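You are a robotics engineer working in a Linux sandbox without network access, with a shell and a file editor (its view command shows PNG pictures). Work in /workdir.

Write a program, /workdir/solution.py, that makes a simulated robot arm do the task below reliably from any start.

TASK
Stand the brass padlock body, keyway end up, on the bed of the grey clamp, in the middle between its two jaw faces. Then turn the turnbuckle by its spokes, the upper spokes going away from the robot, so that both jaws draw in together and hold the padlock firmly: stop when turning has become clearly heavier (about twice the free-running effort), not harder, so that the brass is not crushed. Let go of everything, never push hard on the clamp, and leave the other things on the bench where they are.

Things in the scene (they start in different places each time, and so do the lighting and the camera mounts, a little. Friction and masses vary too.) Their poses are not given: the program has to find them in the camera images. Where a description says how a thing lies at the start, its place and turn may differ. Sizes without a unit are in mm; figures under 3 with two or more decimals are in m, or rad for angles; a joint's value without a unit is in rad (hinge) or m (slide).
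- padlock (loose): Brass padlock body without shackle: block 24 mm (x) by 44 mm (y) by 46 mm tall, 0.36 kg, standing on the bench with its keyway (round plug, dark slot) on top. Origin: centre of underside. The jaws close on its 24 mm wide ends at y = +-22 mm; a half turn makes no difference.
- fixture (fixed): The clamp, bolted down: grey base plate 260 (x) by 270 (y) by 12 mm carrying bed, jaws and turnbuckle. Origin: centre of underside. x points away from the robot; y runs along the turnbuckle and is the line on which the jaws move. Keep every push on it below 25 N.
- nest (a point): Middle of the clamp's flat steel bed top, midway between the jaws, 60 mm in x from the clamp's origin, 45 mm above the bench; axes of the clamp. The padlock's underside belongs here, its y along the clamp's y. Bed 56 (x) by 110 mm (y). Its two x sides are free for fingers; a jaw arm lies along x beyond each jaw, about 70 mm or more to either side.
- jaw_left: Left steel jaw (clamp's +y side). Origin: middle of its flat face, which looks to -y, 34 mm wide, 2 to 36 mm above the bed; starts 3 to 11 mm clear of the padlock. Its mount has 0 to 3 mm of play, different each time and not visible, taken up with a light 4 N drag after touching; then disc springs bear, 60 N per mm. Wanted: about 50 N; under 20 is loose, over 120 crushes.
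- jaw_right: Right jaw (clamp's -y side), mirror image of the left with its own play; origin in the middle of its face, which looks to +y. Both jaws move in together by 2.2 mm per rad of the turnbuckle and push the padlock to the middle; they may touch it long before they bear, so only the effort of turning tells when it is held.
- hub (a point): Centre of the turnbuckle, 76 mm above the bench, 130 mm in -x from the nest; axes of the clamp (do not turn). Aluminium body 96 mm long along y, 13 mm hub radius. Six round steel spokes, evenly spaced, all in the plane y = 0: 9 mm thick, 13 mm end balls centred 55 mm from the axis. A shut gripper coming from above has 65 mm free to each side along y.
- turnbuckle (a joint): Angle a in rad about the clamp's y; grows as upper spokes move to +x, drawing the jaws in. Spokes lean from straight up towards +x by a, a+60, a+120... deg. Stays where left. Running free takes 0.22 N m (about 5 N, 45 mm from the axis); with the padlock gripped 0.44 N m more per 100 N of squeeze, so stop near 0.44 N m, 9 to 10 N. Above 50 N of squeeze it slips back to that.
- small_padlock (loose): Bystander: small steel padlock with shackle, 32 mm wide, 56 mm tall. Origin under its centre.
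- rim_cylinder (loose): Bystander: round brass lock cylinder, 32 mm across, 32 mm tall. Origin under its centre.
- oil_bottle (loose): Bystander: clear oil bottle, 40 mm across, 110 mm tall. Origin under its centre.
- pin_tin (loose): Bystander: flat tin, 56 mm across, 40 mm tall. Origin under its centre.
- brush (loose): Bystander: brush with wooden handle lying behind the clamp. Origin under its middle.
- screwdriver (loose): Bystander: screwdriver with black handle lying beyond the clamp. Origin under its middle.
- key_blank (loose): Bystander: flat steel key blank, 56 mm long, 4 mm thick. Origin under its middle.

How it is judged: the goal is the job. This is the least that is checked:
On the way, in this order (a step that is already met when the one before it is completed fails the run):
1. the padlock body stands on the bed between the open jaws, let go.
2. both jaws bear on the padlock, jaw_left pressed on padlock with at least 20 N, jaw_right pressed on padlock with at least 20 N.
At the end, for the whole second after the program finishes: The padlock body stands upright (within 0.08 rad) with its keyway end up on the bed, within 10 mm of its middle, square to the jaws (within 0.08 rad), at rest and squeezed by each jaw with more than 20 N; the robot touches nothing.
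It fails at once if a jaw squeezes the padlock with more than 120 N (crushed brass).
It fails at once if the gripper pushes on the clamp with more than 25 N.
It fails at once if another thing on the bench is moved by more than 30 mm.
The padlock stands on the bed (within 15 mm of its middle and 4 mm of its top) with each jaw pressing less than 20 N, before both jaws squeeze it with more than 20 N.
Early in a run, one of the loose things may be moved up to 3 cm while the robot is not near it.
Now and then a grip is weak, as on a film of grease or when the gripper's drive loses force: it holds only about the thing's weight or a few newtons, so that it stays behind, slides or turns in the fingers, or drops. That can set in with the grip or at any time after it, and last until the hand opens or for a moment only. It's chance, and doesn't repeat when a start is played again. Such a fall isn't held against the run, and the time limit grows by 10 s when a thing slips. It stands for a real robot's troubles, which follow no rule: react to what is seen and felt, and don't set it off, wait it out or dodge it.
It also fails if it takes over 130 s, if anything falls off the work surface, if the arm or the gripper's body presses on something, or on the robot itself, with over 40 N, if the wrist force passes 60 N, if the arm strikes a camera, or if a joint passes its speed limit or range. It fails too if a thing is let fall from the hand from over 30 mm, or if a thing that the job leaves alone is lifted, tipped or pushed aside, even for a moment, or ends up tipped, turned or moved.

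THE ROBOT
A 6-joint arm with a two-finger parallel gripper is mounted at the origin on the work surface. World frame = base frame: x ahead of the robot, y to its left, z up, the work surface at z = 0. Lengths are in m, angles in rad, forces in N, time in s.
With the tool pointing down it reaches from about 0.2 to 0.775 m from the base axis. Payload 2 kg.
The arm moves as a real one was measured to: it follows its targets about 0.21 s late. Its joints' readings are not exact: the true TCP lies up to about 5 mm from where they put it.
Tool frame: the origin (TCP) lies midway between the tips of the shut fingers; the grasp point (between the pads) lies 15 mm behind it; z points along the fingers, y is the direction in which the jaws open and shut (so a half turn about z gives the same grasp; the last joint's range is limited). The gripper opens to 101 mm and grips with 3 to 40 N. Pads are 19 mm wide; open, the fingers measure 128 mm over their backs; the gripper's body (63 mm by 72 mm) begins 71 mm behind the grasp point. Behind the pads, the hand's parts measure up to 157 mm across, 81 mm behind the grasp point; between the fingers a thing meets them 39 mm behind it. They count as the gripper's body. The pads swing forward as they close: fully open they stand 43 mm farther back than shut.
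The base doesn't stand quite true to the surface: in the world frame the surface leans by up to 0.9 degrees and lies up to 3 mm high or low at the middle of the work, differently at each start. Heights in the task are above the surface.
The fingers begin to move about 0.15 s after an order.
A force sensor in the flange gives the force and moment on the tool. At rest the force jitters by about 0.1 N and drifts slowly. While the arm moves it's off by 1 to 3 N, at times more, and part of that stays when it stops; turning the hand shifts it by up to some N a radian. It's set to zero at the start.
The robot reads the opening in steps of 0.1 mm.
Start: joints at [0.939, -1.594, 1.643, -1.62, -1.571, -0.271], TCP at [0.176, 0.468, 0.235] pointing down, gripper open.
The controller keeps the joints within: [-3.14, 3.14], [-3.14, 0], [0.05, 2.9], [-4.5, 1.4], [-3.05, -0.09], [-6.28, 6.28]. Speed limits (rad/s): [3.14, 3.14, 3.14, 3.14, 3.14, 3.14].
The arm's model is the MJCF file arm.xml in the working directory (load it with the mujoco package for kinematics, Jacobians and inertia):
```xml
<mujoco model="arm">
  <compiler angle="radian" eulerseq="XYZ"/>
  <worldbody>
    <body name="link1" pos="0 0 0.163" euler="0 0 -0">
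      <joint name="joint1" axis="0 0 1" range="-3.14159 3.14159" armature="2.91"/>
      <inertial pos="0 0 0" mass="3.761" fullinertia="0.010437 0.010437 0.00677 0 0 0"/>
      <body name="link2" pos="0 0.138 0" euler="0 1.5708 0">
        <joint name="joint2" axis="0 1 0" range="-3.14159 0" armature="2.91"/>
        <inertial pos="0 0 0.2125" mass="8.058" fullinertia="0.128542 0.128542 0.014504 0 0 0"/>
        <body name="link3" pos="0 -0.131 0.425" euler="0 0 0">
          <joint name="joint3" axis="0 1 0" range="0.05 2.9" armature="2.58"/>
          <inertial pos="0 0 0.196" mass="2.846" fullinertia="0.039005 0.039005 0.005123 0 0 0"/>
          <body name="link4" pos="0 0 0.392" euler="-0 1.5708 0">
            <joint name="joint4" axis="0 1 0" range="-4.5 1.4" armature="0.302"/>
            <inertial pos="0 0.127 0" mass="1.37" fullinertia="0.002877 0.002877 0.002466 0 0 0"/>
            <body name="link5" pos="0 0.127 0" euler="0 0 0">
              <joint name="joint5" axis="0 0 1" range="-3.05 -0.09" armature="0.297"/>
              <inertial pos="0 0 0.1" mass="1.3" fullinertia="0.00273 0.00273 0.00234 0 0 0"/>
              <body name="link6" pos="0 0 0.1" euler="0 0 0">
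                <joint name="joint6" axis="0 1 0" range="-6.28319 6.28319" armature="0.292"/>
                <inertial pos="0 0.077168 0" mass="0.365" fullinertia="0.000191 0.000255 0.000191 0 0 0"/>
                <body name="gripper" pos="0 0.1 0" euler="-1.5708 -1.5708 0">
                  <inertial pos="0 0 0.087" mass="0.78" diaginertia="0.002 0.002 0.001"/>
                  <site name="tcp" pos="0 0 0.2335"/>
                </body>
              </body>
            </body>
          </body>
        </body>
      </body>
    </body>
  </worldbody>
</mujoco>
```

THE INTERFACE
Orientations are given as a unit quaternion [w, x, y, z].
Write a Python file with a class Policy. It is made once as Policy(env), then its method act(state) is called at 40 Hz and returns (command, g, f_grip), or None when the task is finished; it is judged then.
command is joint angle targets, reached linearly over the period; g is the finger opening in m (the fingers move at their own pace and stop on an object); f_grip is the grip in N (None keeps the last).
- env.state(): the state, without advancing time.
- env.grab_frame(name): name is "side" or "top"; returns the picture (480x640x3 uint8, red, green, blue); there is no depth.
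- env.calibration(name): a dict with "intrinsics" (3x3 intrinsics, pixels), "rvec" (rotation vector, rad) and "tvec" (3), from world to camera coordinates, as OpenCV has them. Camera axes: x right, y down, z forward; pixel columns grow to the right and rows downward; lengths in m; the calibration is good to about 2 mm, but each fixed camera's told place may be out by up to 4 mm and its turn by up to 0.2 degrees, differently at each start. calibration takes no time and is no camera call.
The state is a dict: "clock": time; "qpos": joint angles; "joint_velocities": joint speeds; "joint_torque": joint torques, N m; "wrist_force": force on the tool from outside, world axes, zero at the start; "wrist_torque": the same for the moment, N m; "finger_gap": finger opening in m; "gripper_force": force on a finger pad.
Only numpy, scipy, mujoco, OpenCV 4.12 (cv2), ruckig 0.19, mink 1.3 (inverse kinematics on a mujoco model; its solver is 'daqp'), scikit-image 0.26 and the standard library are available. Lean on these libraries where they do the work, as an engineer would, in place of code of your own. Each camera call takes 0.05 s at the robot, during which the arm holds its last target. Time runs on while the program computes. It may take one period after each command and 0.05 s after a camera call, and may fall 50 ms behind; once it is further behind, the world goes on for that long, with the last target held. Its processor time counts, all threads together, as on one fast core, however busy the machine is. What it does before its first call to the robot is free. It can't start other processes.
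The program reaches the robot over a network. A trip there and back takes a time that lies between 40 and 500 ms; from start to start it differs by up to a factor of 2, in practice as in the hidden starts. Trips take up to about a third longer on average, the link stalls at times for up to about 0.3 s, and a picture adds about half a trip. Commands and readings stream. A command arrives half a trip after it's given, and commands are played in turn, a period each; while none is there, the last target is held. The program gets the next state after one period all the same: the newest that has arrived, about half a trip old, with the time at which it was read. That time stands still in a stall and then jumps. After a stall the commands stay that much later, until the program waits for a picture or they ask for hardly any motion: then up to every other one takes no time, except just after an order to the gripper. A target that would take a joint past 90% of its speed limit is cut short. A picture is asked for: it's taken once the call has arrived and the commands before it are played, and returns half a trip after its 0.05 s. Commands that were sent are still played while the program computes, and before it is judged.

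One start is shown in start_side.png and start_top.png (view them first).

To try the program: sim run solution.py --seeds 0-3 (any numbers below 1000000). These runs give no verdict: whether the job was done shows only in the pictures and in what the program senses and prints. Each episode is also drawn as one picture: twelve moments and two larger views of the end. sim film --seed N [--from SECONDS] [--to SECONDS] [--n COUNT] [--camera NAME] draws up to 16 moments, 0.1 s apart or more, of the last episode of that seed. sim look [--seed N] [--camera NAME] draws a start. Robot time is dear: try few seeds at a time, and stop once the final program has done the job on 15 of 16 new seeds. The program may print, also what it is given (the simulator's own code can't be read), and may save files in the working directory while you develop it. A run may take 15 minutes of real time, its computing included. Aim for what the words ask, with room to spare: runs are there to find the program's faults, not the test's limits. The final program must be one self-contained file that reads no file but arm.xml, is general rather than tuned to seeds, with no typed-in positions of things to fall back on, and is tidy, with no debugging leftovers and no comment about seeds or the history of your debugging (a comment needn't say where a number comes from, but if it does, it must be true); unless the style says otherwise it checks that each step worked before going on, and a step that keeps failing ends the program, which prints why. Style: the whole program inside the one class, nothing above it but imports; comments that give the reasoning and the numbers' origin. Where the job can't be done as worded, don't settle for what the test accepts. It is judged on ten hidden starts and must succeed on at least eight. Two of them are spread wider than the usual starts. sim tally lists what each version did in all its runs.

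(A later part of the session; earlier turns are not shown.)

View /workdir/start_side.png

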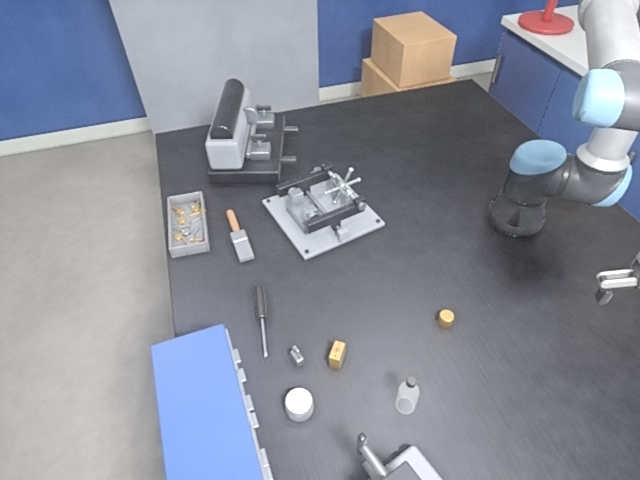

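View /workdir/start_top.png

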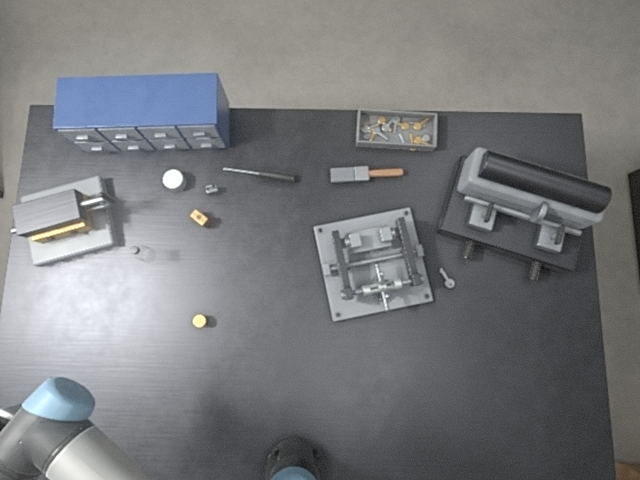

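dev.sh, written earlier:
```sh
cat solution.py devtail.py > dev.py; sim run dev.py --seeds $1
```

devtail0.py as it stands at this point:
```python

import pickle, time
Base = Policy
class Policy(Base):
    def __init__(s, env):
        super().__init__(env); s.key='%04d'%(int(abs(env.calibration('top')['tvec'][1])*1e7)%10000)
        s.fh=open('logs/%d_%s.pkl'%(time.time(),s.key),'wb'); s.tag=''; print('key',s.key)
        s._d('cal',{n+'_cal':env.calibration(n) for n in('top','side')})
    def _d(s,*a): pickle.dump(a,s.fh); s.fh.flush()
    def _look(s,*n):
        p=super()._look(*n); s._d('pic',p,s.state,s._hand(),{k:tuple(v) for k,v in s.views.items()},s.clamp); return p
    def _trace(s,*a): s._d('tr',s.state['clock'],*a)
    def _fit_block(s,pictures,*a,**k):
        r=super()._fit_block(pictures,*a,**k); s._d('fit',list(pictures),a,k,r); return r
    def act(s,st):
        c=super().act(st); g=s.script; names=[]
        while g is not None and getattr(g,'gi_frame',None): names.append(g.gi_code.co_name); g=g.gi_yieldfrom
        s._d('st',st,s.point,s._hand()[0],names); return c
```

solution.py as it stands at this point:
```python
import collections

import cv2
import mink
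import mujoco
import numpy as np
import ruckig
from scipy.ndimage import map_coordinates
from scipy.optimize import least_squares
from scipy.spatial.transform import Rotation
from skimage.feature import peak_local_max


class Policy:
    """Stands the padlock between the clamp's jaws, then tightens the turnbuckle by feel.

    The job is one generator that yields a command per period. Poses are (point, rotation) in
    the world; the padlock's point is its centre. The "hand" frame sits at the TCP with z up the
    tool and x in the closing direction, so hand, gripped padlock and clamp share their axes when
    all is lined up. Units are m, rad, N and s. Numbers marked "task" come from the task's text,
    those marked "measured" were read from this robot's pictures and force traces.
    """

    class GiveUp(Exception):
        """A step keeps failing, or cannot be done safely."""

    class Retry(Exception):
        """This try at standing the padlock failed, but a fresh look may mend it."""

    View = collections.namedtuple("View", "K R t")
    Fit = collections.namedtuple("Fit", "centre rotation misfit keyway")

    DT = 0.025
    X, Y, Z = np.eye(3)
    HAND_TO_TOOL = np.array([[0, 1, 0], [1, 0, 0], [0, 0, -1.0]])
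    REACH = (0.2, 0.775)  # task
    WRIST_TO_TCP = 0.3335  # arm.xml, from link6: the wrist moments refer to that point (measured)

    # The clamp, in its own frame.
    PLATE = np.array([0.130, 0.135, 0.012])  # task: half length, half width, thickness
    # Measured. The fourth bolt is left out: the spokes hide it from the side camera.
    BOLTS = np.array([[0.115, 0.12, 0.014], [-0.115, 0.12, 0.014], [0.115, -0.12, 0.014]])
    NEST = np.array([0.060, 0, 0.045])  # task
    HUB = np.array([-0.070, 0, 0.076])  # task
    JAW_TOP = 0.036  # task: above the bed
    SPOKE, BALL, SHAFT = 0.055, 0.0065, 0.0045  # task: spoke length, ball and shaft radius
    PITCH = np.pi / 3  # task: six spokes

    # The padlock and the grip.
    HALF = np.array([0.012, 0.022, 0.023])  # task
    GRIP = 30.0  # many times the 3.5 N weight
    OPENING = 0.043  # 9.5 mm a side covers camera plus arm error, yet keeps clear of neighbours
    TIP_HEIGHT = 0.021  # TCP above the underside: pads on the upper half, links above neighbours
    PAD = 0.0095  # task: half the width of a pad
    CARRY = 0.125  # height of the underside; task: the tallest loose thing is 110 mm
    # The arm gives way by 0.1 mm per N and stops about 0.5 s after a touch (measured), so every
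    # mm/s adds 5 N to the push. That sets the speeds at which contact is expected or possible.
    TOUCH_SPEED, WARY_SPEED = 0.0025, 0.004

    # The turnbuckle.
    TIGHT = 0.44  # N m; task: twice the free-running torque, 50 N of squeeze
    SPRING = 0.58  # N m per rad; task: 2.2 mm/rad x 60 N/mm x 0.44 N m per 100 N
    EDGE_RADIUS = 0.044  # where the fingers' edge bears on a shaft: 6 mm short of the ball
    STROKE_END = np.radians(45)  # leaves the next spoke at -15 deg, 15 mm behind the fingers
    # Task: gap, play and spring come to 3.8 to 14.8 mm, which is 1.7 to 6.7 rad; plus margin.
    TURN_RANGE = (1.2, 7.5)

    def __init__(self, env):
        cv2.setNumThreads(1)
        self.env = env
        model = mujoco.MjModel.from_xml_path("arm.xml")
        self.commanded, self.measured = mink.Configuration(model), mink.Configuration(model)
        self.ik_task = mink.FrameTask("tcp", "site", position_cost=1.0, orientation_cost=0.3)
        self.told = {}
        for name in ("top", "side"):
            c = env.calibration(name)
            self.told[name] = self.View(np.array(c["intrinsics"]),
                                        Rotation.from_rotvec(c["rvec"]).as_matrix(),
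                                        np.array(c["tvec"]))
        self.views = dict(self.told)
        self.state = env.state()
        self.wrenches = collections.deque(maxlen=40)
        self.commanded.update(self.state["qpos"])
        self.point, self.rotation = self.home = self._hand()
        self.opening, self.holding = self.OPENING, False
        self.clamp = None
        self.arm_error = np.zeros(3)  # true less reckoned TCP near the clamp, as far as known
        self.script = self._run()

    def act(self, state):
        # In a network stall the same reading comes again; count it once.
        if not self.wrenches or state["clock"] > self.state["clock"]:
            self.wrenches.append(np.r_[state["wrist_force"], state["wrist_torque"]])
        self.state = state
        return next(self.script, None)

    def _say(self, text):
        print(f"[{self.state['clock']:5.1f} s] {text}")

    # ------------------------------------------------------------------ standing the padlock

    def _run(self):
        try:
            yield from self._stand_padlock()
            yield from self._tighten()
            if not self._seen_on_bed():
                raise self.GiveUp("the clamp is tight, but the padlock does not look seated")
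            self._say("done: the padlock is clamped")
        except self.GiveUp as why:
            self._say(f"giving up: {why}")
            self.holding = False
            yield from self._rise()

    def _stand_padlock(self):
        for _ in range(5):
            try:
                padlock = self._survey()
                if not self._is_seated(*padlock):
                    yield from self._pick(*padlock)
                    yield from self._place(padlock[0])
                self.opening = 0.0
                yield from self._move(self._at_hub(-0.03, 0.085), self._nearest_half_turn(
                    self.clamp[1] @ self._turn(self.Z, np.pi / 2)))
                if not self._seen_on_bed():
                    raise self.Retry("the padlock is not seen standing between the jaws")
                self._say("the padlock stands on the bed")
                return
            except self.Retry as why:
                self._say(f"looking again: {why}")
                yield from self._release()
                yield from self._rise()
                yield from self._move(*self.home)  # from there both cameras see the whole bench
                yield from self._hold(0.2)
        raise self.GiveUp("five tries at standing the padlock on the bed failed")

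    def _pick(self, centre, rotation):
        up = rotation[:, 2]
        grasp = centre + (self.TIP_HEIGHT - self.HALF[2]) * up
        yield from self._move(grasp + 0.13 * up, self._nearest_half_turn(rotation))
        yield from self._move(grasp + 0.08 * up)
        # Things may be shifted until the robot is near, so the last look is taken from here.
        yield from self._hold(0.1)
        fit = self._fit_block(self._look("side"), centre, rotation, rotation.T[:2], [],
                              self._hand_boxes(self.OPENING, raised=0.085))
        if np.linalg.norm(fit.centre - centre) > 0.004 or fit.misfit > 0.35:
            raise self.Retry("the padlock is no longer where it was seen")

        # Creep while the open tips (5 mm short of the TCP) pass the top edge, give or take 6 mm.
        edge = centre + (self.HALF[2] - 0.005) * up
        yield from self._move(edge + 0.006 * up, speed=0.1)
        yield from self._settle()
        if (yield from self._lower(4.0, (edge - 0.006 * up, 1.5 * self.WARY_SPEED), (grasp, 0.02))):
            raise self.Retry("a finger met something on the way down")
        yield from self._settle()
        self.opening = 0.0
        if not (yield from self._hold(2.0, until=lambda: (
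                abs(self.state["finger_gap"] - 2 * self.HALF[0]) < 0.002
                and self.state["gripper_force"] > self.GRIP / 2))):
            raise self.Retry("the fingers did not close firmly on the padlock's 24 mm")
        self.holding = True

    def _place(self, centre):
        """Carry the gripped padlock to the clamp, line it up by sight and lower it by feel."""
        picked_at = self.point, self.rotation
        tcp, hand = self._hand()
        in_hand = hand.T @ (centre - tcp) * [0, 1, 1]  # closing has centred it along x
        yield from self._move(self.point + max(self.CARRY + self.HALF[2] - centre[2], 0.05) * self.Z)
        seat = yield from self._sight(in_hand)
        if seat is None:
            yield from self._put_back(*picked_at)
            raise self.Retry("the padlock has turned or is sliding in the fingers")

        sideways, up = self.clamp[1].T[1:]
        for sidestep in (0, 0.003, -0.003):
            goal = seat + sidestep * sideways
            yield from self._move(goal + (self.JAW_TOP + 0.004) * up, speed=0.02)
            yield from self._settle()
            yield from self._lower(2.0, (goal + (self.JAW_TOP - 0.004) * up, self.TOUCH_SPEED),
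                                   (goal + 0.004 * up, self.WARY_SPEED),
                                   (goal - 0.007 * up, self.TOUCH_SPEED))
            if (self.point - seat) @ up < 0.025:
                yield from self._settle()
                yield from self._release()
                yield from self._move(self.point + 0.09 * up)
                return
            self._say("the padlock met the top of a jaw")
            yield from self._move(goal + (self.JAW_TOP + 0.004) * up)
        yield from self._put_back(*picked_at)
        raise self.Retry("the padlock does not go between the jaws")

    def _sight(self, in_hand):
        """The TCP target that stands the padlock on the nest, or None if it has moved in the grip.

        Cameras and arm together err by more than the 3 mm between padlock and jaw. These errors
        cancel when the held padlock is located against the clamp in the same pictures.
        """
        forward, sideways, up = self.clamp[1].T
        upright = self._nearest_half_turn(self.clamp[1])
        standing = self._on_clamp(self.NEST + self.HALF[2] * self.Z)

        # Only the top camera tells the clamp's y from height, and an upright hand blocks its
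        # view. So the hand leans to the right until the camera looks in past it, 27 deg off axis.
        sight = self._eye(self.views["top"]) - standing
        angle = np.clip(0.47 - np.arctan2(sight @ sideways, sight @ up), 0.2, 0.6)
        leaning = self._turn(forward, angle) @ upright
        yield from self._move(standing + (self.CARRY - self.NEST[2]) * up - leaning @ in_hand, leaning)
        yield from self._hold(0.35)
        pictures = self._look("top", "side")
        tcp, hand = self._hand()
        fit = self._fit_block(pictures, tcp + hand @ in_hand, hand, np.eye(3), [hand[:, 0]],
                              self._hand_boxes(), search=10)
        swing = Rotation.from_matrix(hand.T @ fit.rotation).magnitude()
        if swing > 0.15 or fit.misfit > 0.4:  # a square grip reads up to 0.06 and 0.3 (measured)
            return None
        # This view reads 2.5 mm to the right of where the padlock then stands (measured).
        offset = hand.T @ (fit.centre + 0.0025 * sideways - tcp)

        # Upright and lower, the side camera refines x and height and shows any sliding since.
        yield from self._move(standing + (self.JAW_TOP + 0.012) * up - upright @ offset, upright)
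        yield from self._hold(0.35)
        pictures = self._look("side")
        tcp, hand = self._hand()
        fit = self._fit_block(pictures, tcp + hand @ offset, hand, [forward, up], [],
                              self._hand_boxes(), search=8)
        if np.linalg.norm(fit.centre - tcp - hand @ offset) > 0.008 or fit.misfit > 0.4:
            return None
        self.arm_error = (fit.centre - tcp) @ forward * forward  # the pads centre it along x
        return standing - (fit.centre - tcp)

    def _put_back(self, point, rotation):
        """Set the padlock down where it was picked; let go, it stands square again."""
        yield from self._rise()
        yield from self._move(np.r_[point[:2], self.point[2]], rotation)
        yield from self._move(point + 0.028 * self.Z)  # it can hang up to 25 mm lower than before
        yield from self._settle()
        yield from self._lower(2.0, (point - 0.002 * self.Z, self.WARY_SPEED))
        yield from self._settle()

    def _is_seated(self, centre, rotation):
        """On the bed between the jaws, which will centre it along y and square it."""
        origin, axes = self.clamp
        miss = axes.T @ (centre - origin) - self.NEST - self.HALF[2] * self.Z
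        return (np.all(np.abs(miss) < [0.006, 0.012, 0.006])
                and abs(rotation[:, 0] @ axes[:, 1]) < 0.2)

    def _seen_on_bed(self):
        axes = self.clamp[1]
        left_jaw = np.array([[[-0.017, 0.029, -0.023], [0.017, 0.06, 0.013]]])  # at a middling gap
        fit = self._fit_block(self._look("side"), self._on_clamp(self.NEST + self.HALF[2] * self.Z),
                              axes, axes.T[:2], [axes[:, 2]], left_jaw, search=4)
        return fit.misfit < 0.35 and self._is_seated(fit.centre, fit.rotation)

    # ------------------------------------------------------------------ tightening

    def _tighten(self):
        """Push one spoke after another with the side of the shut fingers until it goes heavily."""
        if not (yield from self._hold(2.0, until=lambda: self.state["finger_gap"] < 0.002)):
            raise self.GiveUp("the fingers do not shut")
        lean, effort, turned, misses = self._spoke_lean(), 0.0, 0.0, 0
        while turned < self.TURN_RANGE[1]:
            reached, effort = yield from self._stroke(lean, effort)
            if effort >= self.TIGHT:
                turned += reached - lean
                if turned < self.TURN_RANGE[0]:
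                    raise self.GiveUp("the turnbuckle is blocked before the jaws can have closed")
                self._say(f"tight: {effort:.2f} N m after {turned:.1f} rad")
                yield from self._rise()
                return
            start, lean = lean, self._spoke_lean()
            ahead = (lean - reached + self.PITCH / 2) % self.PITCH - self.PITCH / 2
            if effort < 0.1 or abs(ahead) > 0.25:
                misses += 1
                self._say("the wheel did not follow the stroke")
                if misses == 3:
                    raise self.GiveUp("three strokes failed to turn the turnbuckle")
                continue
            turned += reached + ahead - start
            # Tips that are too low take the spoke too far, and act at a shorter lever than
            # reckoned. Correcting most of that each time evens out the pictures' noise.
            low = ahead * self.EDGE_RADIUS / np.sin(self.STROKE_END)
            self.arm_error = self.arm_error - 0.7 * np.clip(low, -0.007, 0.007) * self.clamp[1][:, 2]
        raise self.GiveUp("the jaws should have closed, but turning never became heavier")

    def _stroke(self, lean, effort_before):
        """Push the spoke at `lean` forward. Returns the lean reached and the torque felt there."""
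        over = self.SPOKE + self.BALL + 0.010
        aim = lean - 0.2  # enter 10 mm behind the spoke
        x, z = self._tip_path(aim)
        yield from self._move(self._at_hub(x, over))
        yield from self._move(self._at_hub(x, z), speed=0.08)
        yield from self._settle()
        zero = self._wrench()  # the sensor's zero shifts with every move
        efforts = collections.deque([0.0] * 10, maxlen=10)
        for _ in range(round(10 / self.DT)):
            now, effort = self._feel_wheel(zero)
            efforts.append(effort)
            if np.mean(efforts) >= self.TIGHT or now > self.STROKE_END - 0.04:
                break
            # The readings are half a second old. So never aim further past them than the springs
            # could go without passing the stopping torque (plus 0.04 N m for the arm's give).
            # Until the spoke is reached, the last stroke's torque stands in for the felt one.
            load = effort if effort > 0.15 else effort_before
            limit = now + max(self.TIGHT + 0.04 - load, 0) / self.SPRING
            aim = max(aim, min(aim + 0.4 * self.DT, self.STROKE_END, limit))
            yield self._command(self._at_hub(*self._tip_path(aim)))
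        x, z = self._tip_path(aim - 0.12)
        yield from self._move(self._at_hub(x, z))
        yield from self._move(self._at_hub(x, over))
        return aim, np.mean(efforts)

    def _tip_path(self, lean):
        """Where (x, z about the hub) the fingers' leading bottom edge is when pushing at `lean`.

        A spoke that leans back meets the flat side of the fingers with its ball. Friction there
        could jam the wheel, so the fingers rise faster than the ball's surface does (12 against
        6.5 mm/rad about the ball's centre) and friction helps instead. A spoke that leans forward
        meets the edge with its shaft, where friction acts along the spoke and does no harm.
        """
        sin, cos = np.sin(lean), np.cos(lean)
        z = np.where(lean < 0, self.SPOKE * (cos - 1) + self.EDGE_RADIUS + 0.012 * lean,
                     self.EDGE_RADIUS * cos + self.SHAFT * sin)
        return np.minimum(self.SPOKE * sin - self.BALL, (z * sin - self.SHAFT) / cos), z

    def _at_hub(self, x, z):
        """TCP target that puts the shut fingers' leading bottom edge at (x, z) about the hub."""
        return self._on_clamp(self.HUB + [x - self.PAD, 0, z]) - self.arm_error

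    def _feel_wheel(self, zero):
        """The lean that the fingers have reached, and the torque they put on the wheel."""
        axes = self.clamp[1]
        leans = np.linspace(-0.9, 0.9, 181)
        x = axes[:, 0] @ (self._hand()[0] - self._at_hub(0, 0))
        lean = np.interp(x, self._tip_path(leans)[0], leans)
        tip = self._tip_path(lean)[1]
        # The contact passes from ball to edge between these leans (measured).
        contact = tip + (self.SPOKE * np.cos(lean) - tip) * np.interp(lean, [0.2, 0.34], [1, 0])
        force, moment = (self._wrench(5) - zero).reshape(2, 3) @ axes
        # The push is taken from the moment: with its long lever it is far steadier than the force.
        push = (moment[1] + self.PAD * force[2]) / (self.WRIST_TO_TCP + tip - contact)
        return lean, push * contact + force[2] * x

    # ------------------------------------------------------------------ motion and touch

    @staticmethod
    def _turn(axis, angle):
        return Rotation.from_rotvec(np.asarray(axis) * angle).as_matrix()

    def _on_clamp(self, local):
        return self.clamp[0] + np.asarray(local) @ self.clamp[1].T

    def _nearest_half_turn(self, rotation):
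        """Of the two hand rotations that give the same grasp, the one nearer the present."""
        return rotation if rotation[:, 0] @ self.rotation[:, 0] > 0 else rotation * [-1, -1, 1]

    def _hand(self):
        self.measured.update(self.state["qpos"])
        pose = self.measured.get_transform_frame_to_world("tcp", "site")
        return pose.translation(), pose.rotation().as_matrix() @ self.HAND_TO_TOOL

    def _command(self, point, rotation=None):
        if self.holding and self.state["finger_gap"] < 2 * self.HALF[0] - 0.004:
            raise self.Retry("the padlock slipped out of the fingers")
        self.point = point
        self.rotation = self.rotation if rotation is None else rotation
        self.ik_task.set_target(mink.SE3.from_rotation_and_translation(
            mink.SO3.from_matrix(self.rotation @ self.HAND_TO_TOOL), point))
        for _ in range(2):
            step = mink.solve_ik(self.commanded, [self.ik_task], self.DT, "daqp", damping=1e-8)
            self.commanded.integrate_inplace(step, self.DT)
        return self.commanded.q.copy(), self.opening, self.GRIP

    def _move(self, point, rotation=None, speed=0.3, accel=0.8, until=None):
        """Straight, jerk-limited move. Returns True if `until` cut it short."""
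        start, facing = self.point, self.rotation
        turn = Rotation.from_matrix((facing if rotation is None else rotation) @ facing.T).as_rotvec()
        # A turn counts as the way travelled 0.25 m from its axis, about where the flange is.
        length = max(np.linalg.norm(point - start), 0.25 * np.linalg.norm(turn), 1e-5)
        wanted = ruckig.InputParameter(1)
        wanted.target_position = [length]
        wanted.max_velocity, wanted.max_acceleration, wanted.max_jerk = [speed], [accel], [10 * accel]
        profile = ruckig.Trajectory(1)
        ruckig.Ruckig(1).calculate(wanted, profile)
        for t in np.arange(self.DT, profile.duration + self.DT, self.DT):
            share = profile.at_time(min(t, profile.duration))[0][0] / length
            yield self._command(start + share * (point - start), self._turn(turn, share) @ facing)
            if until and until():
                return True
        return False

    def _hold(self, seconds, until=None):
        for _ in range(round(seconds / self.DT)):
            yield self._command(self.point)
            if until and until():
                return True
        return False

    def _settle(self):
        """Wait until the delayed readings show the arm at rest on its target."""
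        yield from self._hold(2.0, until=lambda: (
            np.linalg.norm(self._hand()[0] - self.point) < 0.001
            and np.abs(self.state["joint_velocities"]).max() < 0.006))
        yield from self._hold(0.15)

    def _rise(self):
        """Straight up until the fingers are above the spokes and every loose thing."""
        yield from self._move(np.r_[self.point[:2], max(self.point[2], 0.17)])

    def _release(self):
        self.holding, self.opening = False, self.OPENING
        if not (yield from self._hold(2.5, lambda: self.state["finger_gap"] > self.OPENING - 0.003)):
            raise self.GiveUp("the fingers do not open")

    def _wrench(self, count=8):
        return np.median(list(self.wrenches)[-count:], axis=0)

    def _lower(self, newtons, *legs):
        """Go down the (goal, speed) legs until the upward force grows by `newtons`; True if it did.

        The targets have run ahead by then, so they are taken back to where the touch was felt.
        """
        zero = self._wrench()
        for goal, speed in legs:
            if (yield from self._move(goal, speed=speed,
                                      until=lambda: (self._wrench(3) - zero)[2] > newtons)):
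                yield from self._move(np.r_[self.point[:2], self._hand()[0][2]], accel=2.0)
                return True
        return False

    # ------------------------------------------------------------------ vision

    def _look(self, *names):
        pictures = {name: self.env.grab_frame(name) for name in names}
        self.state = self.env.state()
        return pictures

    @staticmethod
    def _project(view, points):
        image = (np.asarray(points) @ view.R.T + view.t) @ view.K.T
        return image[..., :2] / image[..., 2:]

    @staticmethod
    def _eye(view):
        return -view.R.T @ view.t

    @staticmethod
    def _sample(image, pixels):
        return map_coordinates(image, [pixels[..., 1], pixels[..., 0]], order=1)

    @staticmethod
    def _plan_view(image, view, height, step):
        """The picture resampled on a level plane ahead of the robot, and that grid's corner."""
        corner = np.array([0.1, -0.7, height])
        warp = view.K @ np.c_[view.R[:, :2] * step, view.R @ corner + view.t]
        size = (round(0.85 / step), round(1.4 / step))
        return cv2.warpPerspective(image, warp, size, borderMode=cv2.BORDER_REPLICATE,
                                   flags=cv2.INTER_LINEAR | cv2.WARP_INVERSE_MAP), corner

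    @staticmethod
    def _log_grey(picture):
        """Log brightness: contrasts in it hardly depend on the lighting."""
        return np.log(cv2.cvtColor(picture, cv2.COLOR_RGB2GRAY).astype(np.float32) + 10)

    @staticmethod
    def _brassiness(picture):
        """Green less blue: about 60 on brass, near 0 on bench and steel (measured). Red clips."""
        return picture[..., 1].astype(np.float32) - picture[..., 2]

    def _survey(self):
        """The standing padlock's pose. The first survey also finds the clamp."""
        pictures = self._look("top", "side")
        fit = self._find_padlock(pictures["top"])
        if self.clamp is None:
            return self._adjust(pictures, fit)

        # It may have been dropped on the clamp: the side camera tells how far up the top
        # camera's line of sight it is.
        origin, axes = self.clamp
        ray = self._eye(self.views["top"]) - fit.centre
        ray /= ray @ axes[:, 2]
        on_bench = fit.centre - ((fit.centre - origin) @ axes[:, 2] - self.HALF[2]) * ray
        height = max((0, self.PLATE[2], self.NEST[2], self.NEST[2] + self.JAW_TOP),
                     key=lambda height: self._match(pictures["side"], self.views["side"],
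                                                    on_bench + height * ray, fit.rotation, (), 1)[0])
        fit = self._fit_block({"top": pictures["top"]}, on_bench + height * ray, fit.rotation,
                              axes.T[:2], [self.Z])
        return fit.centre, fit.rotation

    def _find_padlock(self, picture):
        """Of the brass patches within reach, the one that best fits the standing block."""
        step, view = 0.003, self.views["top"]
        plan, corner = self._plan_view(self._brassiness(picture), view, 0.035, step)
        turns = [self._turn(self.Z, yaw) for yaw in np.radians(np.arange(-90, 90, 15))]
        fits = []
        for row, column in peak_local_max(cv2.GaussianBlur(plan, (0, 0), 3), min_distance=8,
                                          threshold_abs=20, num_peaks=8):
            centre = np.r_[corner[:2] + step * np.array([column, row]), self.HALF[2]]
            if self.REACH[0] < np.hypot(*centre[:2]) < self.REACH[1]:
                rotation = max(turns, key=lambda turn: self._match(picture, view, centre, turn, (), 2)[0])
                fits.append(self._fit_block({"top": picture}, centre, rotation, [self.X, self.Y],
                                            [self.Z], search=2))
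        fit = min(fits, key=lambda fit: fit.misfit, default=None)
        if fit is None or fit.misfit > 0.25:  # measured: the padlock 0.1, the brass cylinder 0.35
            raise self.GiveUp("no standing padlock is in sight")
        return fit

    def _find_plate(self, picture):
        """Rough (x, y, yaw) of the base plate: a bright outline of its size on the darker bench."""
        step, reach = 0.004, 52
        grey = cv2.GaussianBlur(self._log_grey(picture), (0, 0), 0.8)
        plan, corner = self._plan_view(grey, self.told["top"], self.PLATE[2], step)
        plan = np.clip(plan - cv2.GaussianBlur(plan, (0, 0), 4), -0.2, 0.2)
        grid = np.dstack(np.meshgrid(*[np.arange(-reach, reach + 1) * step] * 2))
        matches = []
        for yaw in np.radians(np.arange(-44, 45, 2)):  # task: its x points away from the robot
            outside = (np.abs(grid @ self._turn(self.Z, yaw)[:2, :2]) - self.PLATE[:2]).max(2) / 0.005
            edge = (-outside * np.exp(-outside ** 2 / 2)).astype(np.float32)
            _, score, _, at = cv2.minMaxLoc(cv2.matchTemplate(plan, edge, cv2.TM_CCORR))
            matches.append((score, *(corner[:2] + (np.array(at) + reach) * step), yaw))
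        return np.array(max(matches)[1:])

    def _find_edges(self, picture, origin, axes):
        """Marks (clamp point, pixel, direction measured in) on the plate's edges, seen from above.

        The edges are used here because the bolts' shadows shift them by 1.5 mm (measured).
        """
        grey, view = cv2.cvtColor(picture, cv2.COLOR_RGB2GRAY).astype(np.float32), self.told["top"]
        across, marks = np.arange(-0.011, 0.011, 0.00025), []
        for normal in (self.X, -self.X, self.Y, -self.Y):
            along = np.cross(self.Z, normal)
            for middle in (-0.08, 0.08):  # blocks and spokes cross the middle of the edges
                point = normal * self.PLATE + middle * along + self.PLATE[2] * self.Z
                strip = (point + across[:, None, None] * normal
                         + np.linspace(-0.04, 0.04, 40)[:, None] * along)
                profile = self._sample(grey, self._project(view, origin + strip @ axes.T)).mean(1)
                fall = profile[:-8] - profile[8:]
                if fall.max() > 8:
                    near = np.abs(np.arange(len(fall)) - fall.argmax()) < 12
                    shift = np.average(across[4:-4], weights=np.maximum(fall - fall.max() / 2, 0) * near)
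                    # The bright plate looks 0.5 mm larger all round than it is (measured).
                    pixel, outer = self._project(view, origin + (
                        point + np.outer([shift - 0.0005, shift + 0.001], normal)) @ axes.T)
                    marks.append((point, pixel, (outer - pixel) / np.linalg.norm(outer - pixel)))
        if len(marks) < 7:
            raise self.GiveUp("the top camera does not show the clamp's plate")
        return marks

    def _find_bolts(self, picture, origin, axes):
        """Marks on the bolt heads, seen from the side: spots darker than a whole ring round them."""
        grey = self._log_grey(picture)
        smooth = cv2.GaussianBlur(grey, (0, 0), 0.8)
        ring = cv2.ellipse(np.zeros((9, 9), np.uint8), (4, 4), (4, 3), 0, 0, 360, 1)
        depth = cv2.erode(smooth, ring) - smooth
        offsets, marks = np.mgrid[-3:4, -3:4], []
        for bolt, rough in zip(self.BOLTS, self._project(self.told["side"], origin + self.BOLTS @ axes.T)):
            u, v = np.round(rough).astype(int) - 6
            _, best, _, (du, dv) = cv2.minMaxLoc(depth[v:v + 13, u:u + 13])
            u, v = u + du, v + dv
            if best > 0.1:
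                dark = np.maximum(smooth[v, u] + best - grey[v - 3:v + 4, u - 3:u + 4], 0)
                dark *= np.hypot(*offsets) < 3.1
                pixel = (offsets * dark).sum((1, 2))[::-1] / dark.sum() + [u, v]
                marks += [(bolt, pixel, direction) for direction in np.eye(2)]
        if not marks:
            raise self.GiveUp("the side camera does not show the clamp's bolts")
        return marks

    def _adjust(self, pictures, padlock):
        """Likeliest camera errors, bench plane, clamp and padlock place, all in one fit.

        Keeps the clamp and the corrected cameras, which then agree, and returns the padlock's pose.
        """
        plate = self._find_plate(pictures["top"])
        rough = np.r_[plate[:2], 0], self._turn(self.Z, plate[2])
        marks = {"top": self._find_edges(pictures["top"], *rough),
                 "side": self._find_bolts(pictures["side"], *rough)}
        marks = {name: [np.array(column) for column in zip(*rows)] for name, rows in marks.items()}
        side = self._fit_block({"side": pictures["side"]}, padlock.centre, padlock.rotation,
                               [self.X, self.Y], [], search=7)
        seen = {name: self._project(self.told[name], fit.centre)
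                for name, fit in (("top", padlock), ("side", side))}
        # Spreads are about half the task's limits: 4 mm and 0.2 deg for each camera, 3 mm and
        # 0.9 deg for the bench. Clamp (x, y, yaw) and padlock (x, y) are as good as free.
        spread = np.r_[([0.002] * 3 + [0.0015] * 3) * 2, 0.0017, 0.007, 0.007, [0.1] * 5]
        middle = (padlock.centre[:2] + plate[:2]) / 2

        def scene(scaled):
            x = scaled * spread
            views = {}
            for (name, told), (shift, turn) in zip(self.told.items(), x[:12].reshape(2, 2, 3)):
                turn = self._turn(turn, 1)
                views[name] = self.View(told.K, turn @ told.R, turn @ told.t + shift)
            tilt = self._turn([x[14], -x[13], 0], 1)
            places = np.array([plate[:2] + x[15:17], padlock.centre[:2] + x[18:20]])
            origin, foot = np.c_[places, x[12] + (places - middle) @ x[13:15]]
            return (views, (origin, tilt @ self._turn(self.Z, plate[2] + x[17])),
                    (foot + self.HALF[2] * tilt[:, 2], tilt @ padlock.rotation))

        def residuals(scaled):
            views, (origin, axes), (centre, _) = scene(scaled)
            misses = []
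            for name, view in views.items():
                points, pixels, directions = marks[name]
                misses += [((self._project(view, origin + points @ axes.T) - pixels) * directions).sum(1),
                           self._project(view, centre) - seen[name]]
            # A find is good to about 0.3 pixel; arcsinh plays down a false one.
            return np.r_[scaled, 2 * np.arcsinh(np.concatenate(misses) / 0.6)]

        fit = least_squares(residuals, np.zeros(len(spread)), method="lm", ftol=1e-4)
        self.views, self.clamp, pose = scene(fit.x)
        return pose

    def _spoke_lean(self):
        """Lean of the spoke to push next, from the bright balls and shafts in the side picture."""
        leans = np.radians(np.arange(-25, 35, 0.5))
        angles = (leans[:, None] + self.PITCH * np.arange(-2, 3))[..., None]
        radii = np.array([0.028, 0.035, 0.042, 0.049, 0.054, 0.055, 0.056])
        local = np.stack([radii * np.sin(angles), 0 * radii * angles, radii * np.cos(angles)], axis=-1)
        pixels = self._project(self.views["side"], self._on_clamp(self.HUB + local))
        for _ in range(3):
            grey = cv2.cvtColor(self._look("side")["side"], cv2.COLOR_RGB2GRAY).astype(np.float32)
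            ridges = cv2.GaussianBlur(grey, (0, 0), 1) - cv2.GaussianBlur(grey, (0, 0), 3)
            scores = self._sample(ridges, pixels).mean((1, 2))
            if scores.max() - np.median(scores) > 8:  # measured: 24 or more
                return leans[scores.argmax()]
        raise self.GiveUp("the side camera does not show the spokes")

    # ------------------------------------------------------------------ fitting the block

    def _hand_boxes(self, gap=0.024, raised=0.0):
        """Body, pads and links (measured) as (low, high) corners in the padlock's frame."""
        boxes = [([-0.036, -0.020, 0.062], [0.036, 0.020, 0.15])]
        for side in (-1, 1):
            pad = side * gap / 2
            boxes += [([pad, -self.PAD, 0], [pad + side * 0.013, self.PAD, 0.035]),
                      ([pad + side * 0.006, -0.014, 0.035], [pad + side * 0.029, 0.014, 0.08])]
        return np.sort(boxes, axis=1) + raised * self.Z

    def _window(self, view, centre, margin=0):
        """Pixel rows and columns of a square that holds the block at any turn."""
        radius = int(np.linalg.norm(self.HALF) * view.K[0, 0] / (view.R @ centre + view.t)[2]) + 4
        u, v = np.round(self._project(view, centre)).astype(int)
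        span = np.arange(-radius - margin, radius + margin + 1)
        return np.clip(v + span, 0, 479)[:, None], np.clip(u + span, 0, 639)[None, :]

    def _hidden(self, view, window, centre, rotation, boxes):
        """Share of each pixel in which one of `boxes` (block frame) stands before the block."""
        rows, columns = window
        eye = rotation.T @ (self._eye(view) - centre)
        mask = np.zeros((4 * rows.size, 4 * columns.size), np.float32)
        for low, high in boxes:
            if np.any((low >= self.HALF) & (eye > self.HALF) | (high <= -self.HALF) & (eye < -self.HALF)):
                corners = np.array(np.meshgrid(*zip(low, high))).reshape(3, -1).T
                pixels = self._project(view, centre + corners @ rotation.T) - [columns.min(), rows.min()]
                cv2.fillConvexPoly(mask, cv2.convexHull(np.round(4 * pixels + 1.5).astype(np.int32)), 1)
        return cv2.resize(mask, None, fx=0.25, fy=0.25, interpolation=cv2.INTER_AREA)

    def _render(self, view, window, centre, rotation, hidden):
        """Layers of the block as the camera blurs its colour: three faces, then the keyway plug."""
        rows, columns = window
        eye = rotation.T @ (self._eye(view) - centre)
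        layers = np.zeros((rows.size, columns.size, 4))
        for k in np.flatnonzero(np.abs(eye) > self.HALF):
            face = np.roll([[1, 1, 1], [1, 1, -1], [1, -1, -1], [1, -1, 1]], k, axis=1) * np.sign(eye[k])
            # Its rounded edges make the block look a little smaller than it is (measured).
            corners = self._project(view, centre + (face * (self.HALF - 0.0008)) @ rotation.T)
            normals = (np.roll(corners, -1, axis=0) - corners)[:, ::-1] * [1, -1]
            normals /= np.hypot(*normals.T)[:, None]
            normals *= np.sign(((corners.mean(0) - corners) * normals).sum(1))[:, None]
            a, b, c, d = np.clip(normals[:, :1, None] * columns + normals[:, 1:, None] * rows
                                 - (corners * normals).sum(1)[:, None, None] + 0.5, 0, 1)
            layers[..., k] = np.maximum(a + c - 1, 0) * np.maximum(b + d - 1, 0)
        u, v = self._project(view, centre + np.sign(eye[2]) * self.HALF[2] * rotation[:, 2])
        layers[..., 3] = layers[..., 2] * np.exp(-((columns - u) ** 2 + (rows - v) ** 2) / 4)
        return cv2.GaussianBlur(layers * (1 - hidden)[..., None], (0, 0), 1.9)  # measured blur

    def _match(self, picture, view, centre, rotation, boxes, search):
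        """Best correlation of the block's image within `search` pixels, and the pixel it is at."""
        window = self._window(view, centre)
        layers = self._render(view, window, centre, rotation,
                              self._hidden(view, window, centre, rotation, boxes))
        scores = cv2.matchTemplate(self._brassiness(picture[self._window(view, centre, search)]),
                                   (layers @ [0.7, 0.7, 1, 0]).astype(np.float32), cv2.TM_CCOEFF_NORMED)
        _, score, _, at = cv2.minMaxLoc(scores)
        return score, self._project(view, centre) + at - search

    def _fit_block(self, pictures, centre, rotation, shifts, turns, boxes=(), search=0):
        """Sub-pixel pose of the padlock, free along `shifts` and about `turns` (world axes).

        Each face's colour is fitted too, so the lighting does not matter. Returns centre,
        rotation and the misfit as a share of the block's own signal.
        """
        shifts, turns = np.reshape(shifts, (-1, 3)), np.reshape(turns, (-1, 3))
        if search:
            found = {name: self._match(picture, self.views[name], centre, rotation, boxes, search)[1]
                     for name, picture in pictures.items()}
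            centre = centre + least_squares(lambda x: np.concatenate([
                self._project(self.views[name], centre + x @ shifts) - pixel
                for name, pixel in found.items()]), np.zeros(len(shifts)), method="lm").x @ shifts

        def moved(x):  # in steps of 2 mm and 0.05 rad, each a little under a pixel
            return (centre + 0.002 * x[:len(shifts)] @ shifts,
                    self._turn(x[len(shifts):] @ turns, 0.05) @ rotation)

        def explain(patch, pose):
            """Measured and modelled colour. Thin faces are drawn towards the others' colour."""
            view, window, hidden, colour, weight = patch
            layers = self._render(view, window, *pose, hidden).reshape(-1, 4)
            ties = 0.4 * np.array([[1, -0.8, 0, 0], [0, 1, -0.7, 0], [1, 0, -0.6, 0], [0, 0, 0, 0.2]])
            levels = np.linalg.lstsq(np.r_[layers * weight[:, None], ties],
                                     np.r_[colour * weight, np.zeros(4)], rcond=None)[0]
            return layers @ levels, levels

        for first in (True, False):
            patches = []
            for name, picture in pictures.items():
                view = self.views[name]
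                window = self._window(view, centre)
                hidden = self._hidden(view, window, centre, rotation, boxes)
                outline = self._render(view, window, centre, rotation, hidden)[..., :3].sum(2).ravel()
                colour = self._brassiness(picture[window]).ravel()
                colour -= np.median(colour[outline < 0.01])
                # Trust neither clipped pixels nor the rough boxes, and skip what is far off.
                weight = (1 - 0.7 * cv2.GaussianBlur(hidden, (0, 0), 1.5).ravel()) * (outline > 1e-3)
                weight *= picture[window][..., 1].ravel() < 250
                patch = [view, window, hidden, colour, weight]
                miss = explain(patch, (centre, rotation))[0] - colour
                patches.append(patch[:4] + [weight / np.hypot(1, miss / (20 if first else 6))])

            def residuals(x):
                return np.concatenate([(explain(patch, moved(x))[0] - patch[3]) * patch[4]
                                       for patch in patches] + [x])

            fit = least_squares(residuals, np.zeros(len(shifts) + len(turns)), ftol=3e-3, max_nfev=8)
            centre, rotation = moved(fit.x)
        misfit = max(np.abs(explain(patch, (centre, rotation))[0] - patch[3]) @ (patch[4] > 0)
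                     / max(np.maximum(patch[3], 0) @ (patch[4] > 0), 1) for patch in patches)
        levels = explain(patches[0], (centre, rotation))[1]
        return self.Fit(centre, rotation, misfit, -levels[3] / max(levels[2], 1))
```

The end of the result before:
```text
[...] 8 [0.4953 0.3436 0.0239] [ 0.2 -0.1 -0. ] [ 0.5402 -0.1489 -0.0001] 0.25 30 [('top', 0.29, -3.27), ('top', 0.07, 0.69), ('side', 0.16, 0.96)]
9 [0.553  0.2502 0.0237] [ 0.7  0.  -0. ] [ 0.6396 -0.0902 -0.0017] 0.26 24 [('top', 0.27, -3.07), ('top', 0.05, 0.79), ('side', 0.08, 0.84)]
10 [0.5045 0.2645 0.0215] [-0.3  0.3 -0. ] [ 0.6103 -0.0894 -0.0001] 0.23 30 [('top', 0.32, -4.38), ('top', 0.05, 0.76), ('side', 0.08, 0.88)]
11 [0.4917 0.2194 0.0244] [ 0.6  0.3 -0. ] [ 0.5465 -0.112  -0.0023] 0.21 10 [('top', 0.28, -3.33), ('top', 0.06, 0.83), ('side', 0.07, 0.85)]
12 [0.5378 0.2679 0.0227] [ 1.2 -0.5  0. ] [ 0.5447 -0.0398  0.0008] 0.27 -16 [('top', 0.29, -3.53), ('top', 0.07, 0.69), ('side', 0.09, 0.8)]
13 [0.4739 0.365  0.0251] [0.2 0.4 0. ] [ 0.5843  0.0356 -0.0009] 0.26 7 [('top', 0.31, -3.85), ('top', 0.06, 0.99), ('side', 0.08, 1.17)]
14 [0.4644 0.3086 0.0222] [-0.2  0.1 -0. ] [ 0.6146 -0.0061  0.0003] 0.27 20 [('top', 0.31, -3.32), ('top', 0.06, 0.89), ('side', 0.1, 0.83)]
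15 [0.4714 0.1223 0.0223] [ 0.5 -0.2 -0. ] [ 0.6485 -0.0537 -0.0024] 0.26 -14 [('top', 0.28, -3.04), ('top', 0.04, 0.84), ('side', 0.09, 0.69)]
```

```bash
cd /workdir; python - <<'E'
s=open('solution.py').read()
a=s.index("        fit = min(fits, key=lambda fit: fit.misfit, default=None)");b=s.index("    def _find_plate")
s=s[:a]+'''        # Measured: the padlock has a misfit under 0.1 and a keyway of 0.7 to 1; the brass cylinder
        # has 0.3 and a negative one. A toppled padlock shows no keyway either.
        fits = [fit for fit in fits if fit.misfit < 0.25 and fit.keyway > 0.35]
        if not fits:
            raise self.GiveUp("no padlock standing keyway up is in sight")
        return min(fits, key=lambda fit: fit.misfit)

'''+s[b:]
open('solution.py','w').write(s)
for f in ('devtail.py','devtail0.py'):
    s=open(f).read()
    s=s.replace("    def _trace(s,*a): s._d('tr',s.state['clock'],*a)\n","""    def _feel_wheel(s,z):
        r=super()._feel_wheel(z);F,M=(s._wrench(5)-z).reshape(2,3)@s.clamp[1];s._d('tr',s.state['clock'],r[0],r[0],r[1],M[1]/.33,F,M);return r
    def _stroke(s,l,e):
        r=yield from super()._stroke(l,e);s._say('stroke %.2f %.2f %.3f dz %.1f'%(l,*r,s.arm_error[2]*1e3));return r
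    def _lower(s,n,*legs):
        r=yield from super()._lower(n,*legs)
        if n<3:s._say('touch %s %.1f'%(r,(s.point-legs[-1][0])[2]*1e3-7))
        return r
""").replace("r); return r\n    def act","tuple(r)); s.clamp and print('   fit',list(pictures),np.round(s.clamp[1].T@(r[0]-a[0])*1e3,1),'%.2f %.2f %.2f'%(Rotation.from_matrix(a[1].T@r[1]).magnitude(),r[2],r[3])); return r\n    def act")
    open(f,'w').write(s)
E
sed -i 's/--seeds $1/--seeds $1 | grep -vE "drawn|printed"/' dev.sh; sh dev.sh 120,143,138,115,128,1
```

```text
seed 120: ran (67.03 s, 0.19 s of it while the program computed)
  peaks (forces smoothed over 0.04 s; joint_speed as a share of its limit): {'wrist_N': 11.4, 'joint_speed': 0.41}
    key 3051
       fit ['side'] [-0.1  0.3  0. ] 0.00 0.09 0.88
       fit ['top', 'side'] [2.2 0.8 1.2] 0.06 0.30 0.18
       fit ['side'] [-0.2 -0.  -0.2] 0.00 0.16 0.92
    [ 29.0 s] touch True 1.4
       fit ['side'] [ 0.6  0.  -0. ] 0.06 0.12 0.68
    [ 33.2 s] the padlock stands on the bed
       fit ['top'] [-0.3 -3.5 -0. ] 0.00 0.10 0.60
    TRUTH [-0.3 -3.5 -0. ] 0.1
    [ 43.3 s] stroke -0.18 0.79 0.240 dz -0.0
    [ 50.4 s] stroke -0.27 0.79 0.262 dz 0.4
    [ 57.7 s] stroke -0.25 0.79 0.246 dz -0.0
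    [ 64.7 s] stroke -0.27 0.76 0.440 dz 0.4
    [ 64.7 s] tight: 0.44 N m after 4.1 rad
       fit ['side'] [0.7 3.8 0. ] 0.04 0.13 0.61
    [ 65.6 s] done: the padlock is clamped
seed 143: ran (69.48 s, 0.19 s of it while the program computed)
  peaks (forces smoothed over 0.04 s; joint_speed as a share of its limit): {'wrist_N': 12.3, 'joint_speed': 0.42}
    key 1413
       fit ['side'] [-0.2 -0.1 -0. ] 0.00 0.09 0.73
       fit ['top', 'side'] [0.  0.7 2.5] 0.00 0.26 0.09
       fit ['side'] [ 0.2 -0.  -0.6] 0.00 0.15 1.00
    [ 30.3 s] touch True 1.6
       fit ['side'] [ 1.2 -0.  -0. ] 0.08 0.09 0.58
    [ 34.4 s] the padlock stands on the bed
       fit ['top'] [ 1.2 -3.2 -0. ] 0.04 0.10 0.69
    TRUTH [ 1.2 -3.2 -0. ] 0.1
    [ 44.7 s] stroke -0.06 0.79 0.266 dz -0.0
    [ 52.1 s] stroke -0.24 0.79 0.245 dz -1.1
    [ 59.7 s] stroke -0.26 0.79 0.234 dz -1.1
    [ 66.9 s] stroke -0.26 0.74 0.447 dz -1.1
    [ 66.9 s] tight: 0.45 N m after 3.9 rad
       fit ['side'] [ 1.7  1.9 -0. ] 0.04 0.11 0.73
    [ 68.0 s] done: the padlock is clamped
seed 138: ran (68.98 s, 0.2 s of it while the program computed)
  peaks (forces smoothed over 0.04 s; joint_speed as a share of its limit): {'wrist_N': 11.47, 'joint_speed': 0.41}
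    key 6955
       fit ['side'] [-18.3  18.    0. ] 0.00 0.07 0.95
    [  4.0 s] looking again: the padlock is no longer where it was seen
       fit ['top'] [0.9 2.3 0. ] 0.10 0.34 -4.22
       fit ['top'] [ 0.8 -1.4  0. ] 0.07 0.07 0.61
       fit ['top'] [0. 0. 0.] 0.00 0.07 0.61
       fit ['side'] [-0.9  1.1 -0. ] 0.00 0.07 0.94
       fit ['top', 'side'] [ 0.7  1.2 -0.7] 0.01 0.22 0.42
       fit ['side'] [0.3 0.  5. ] 0.00 0.16 0.88
    [ 34.1 s] touch True 4.4
       fit ['side'] [-0.3  0.6  0. ] 0.01 0.11 0.81
    [ 38.0 s] the padlock stands on the bed
       fit ['top'] [-0.5 -2.2  0. ] 0.07 0.07 0.77
    TRUTH [-0.5 -2.2  0. ] 0.07
    [ 46.1 s] stroke 0.45 0.79 0.229 dz -0.0
    [ 53.1 s] stroke -0.28 0.79 0.254 dz 0.8
    [ 60.0 s] stroke -0.27 0.79 0.248 dz 1.1
    [ 66.7 s] stroke -0.27 0.73 0.440 dz 1.5
    [ 66.7 s] tight: 0.44 N m after 3.4 rad
       fit ['side'] [-0.8  3.1  0. ] 0.05 0.13 0.85
    [ 67.6 s] done: the padlock is clamped
seed 115: ran (63.46 s, 0.14 s of it while the program computed)
  peaks (forces smoothed over 0.04 s; joint_speed as a share of its limit): {'wrist_N': 11.49, 'joint_speed': 0.41}
    key 4319
       fit ['side'] [ 0.1 -0.2 -0. ] 0.00 0.08 0.73
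       fit ['top', 'side'] [ 1.2 -1.2 -2.6] 0.01 0.23 0.61
       fit ['side'] [-0.   0.   1.3] 0.00 0.15 0.86
    [ 27.8 s] touch True 2.0
       fit ['side'] [ 0.3  2.1 -0. ] 0.01 0.08 0.86
    [ 31.6 s] the padlock stands on the bed
       fit ['top'] [ 0.  -0.4 -0. ] 0.01 0.07 0.78
    TRUTH [ 0.  -0.4 -0. ] 0.07
    [ 40.3 s] stroke 0.28 0.79 0.249 dz -0.0
    [ 47.2 s] stroke -0.24 0.79 0.241 dz -1.1
    [ 54.3 s] stroke -0.24 0.79 0.250 dz -1.9
    [ 61.1 s] stroke -0.28 0.74 0.441 dz -1.1
    [ 61.1 s] tight: 0.44 N m after 3.6 rad
       fit ['side'] [ 0.1  2.6 -0. ] 0.02 0.09 0.86
    [ 62.0 s] done: the padlock is clamped
seed 128: ran (64.53 s, 0.17 s of it while the program computed)
  peaks (forces smoothed over 0.04 s; joint_speed as a share of its limit): {'wrist_N': 11.65, 'joint_speed': 0.4}
    key 3407
       fit ['side'] [0.4 0.4 0. ] 0.00 0.12 1.05
       fit ['top', 'side'] [-1.4 -1.   1.4] 0.01 0.23 0.24
       fit ['side'] [0.2 0.  0.9] 0.00 0.15 0.95
    [ 28.1 s] touch True 2.7
       fit ['side'] [0.5 0.4 0. ] 0.04 0.07 0.70
    [ 32.0 s] the padlock stands on the bed
       fit ['top'] [ 0.9 -2.9 -0. ] 0.03 0.09 0.87
    TRUTH [ 0.9 -2.9 -0. ] 0.09
    [ 40.6 s] stroke 0.48 0.79 0.260 dz 0.0
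    [ 47.8 s] stroke -0.24 0.79 0.250 dz -0.8
    [ 55.1 s] stroke -0.25 0.79 0.253 dz -1.1
    [ 62.1 s] stroke -0.26 0.73 0.445 dz -1.1
    [ 62.1 s] tight: 0.44 N m after 3.4 rad
       fit ['side'] [ 0.6  3.4 -0. ] 0.03 0.10 0.82
    [ 63.1 s] done: the padlock is clamped
seed 1: ran (74.35 s, 0.17 s of it while the program computed)
  peaks (forces smoothed over 0.04 s; joint_speed as a share of its limit): {'wrist_N': 9.95, 'joint_speed': 0.41}
    key 7915
       fit ['side'] [-0.  -0.1  0. ] 0.00 0.08 0.76
       fit ['top', 'side'] [-0.5 -2.3 -2.9] 0.02 0.22 1.26
       fit ['side'] [-0.8 -0.  -0.6] 0.00 0.14 0.86
    [ 30.9 s] touch True -1.7
       fit ['side'] [ 2.2  2.6 -0. ] 0.04 0.11 0.58
    [ 35.0 s] the padlock stands on the bed
       fit ['top'] [ 1.1  2.4 -0. ] 0.01 0.10 0.77
    TRUTH [ 1.1  2.4 -0. ] 0.1
    [ 44.0 s] stroke 0.43 0.79 0.260 dz 0.0
    [ 51.8 s] stroke -0.19 0.79 0.263 dz -3.0
    [ 59.1 s] stroke -0.21 0.79 0.239 dz -5.3
    [ 66.4 s] stroke -0.24 0.79 0.252 dz -6.1
    [ 71.8 s] stroke -0.27 -0.05 0.441 dz -5.7
    [ 71.8 s] tight: 0.44 N m after 3.7 rad
       fit ['side'] [ 1.8  1.6 -0. ] 0.05 0.14 0.67
    [ 72.9 s] done: the padlock is clamped
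6 run
```

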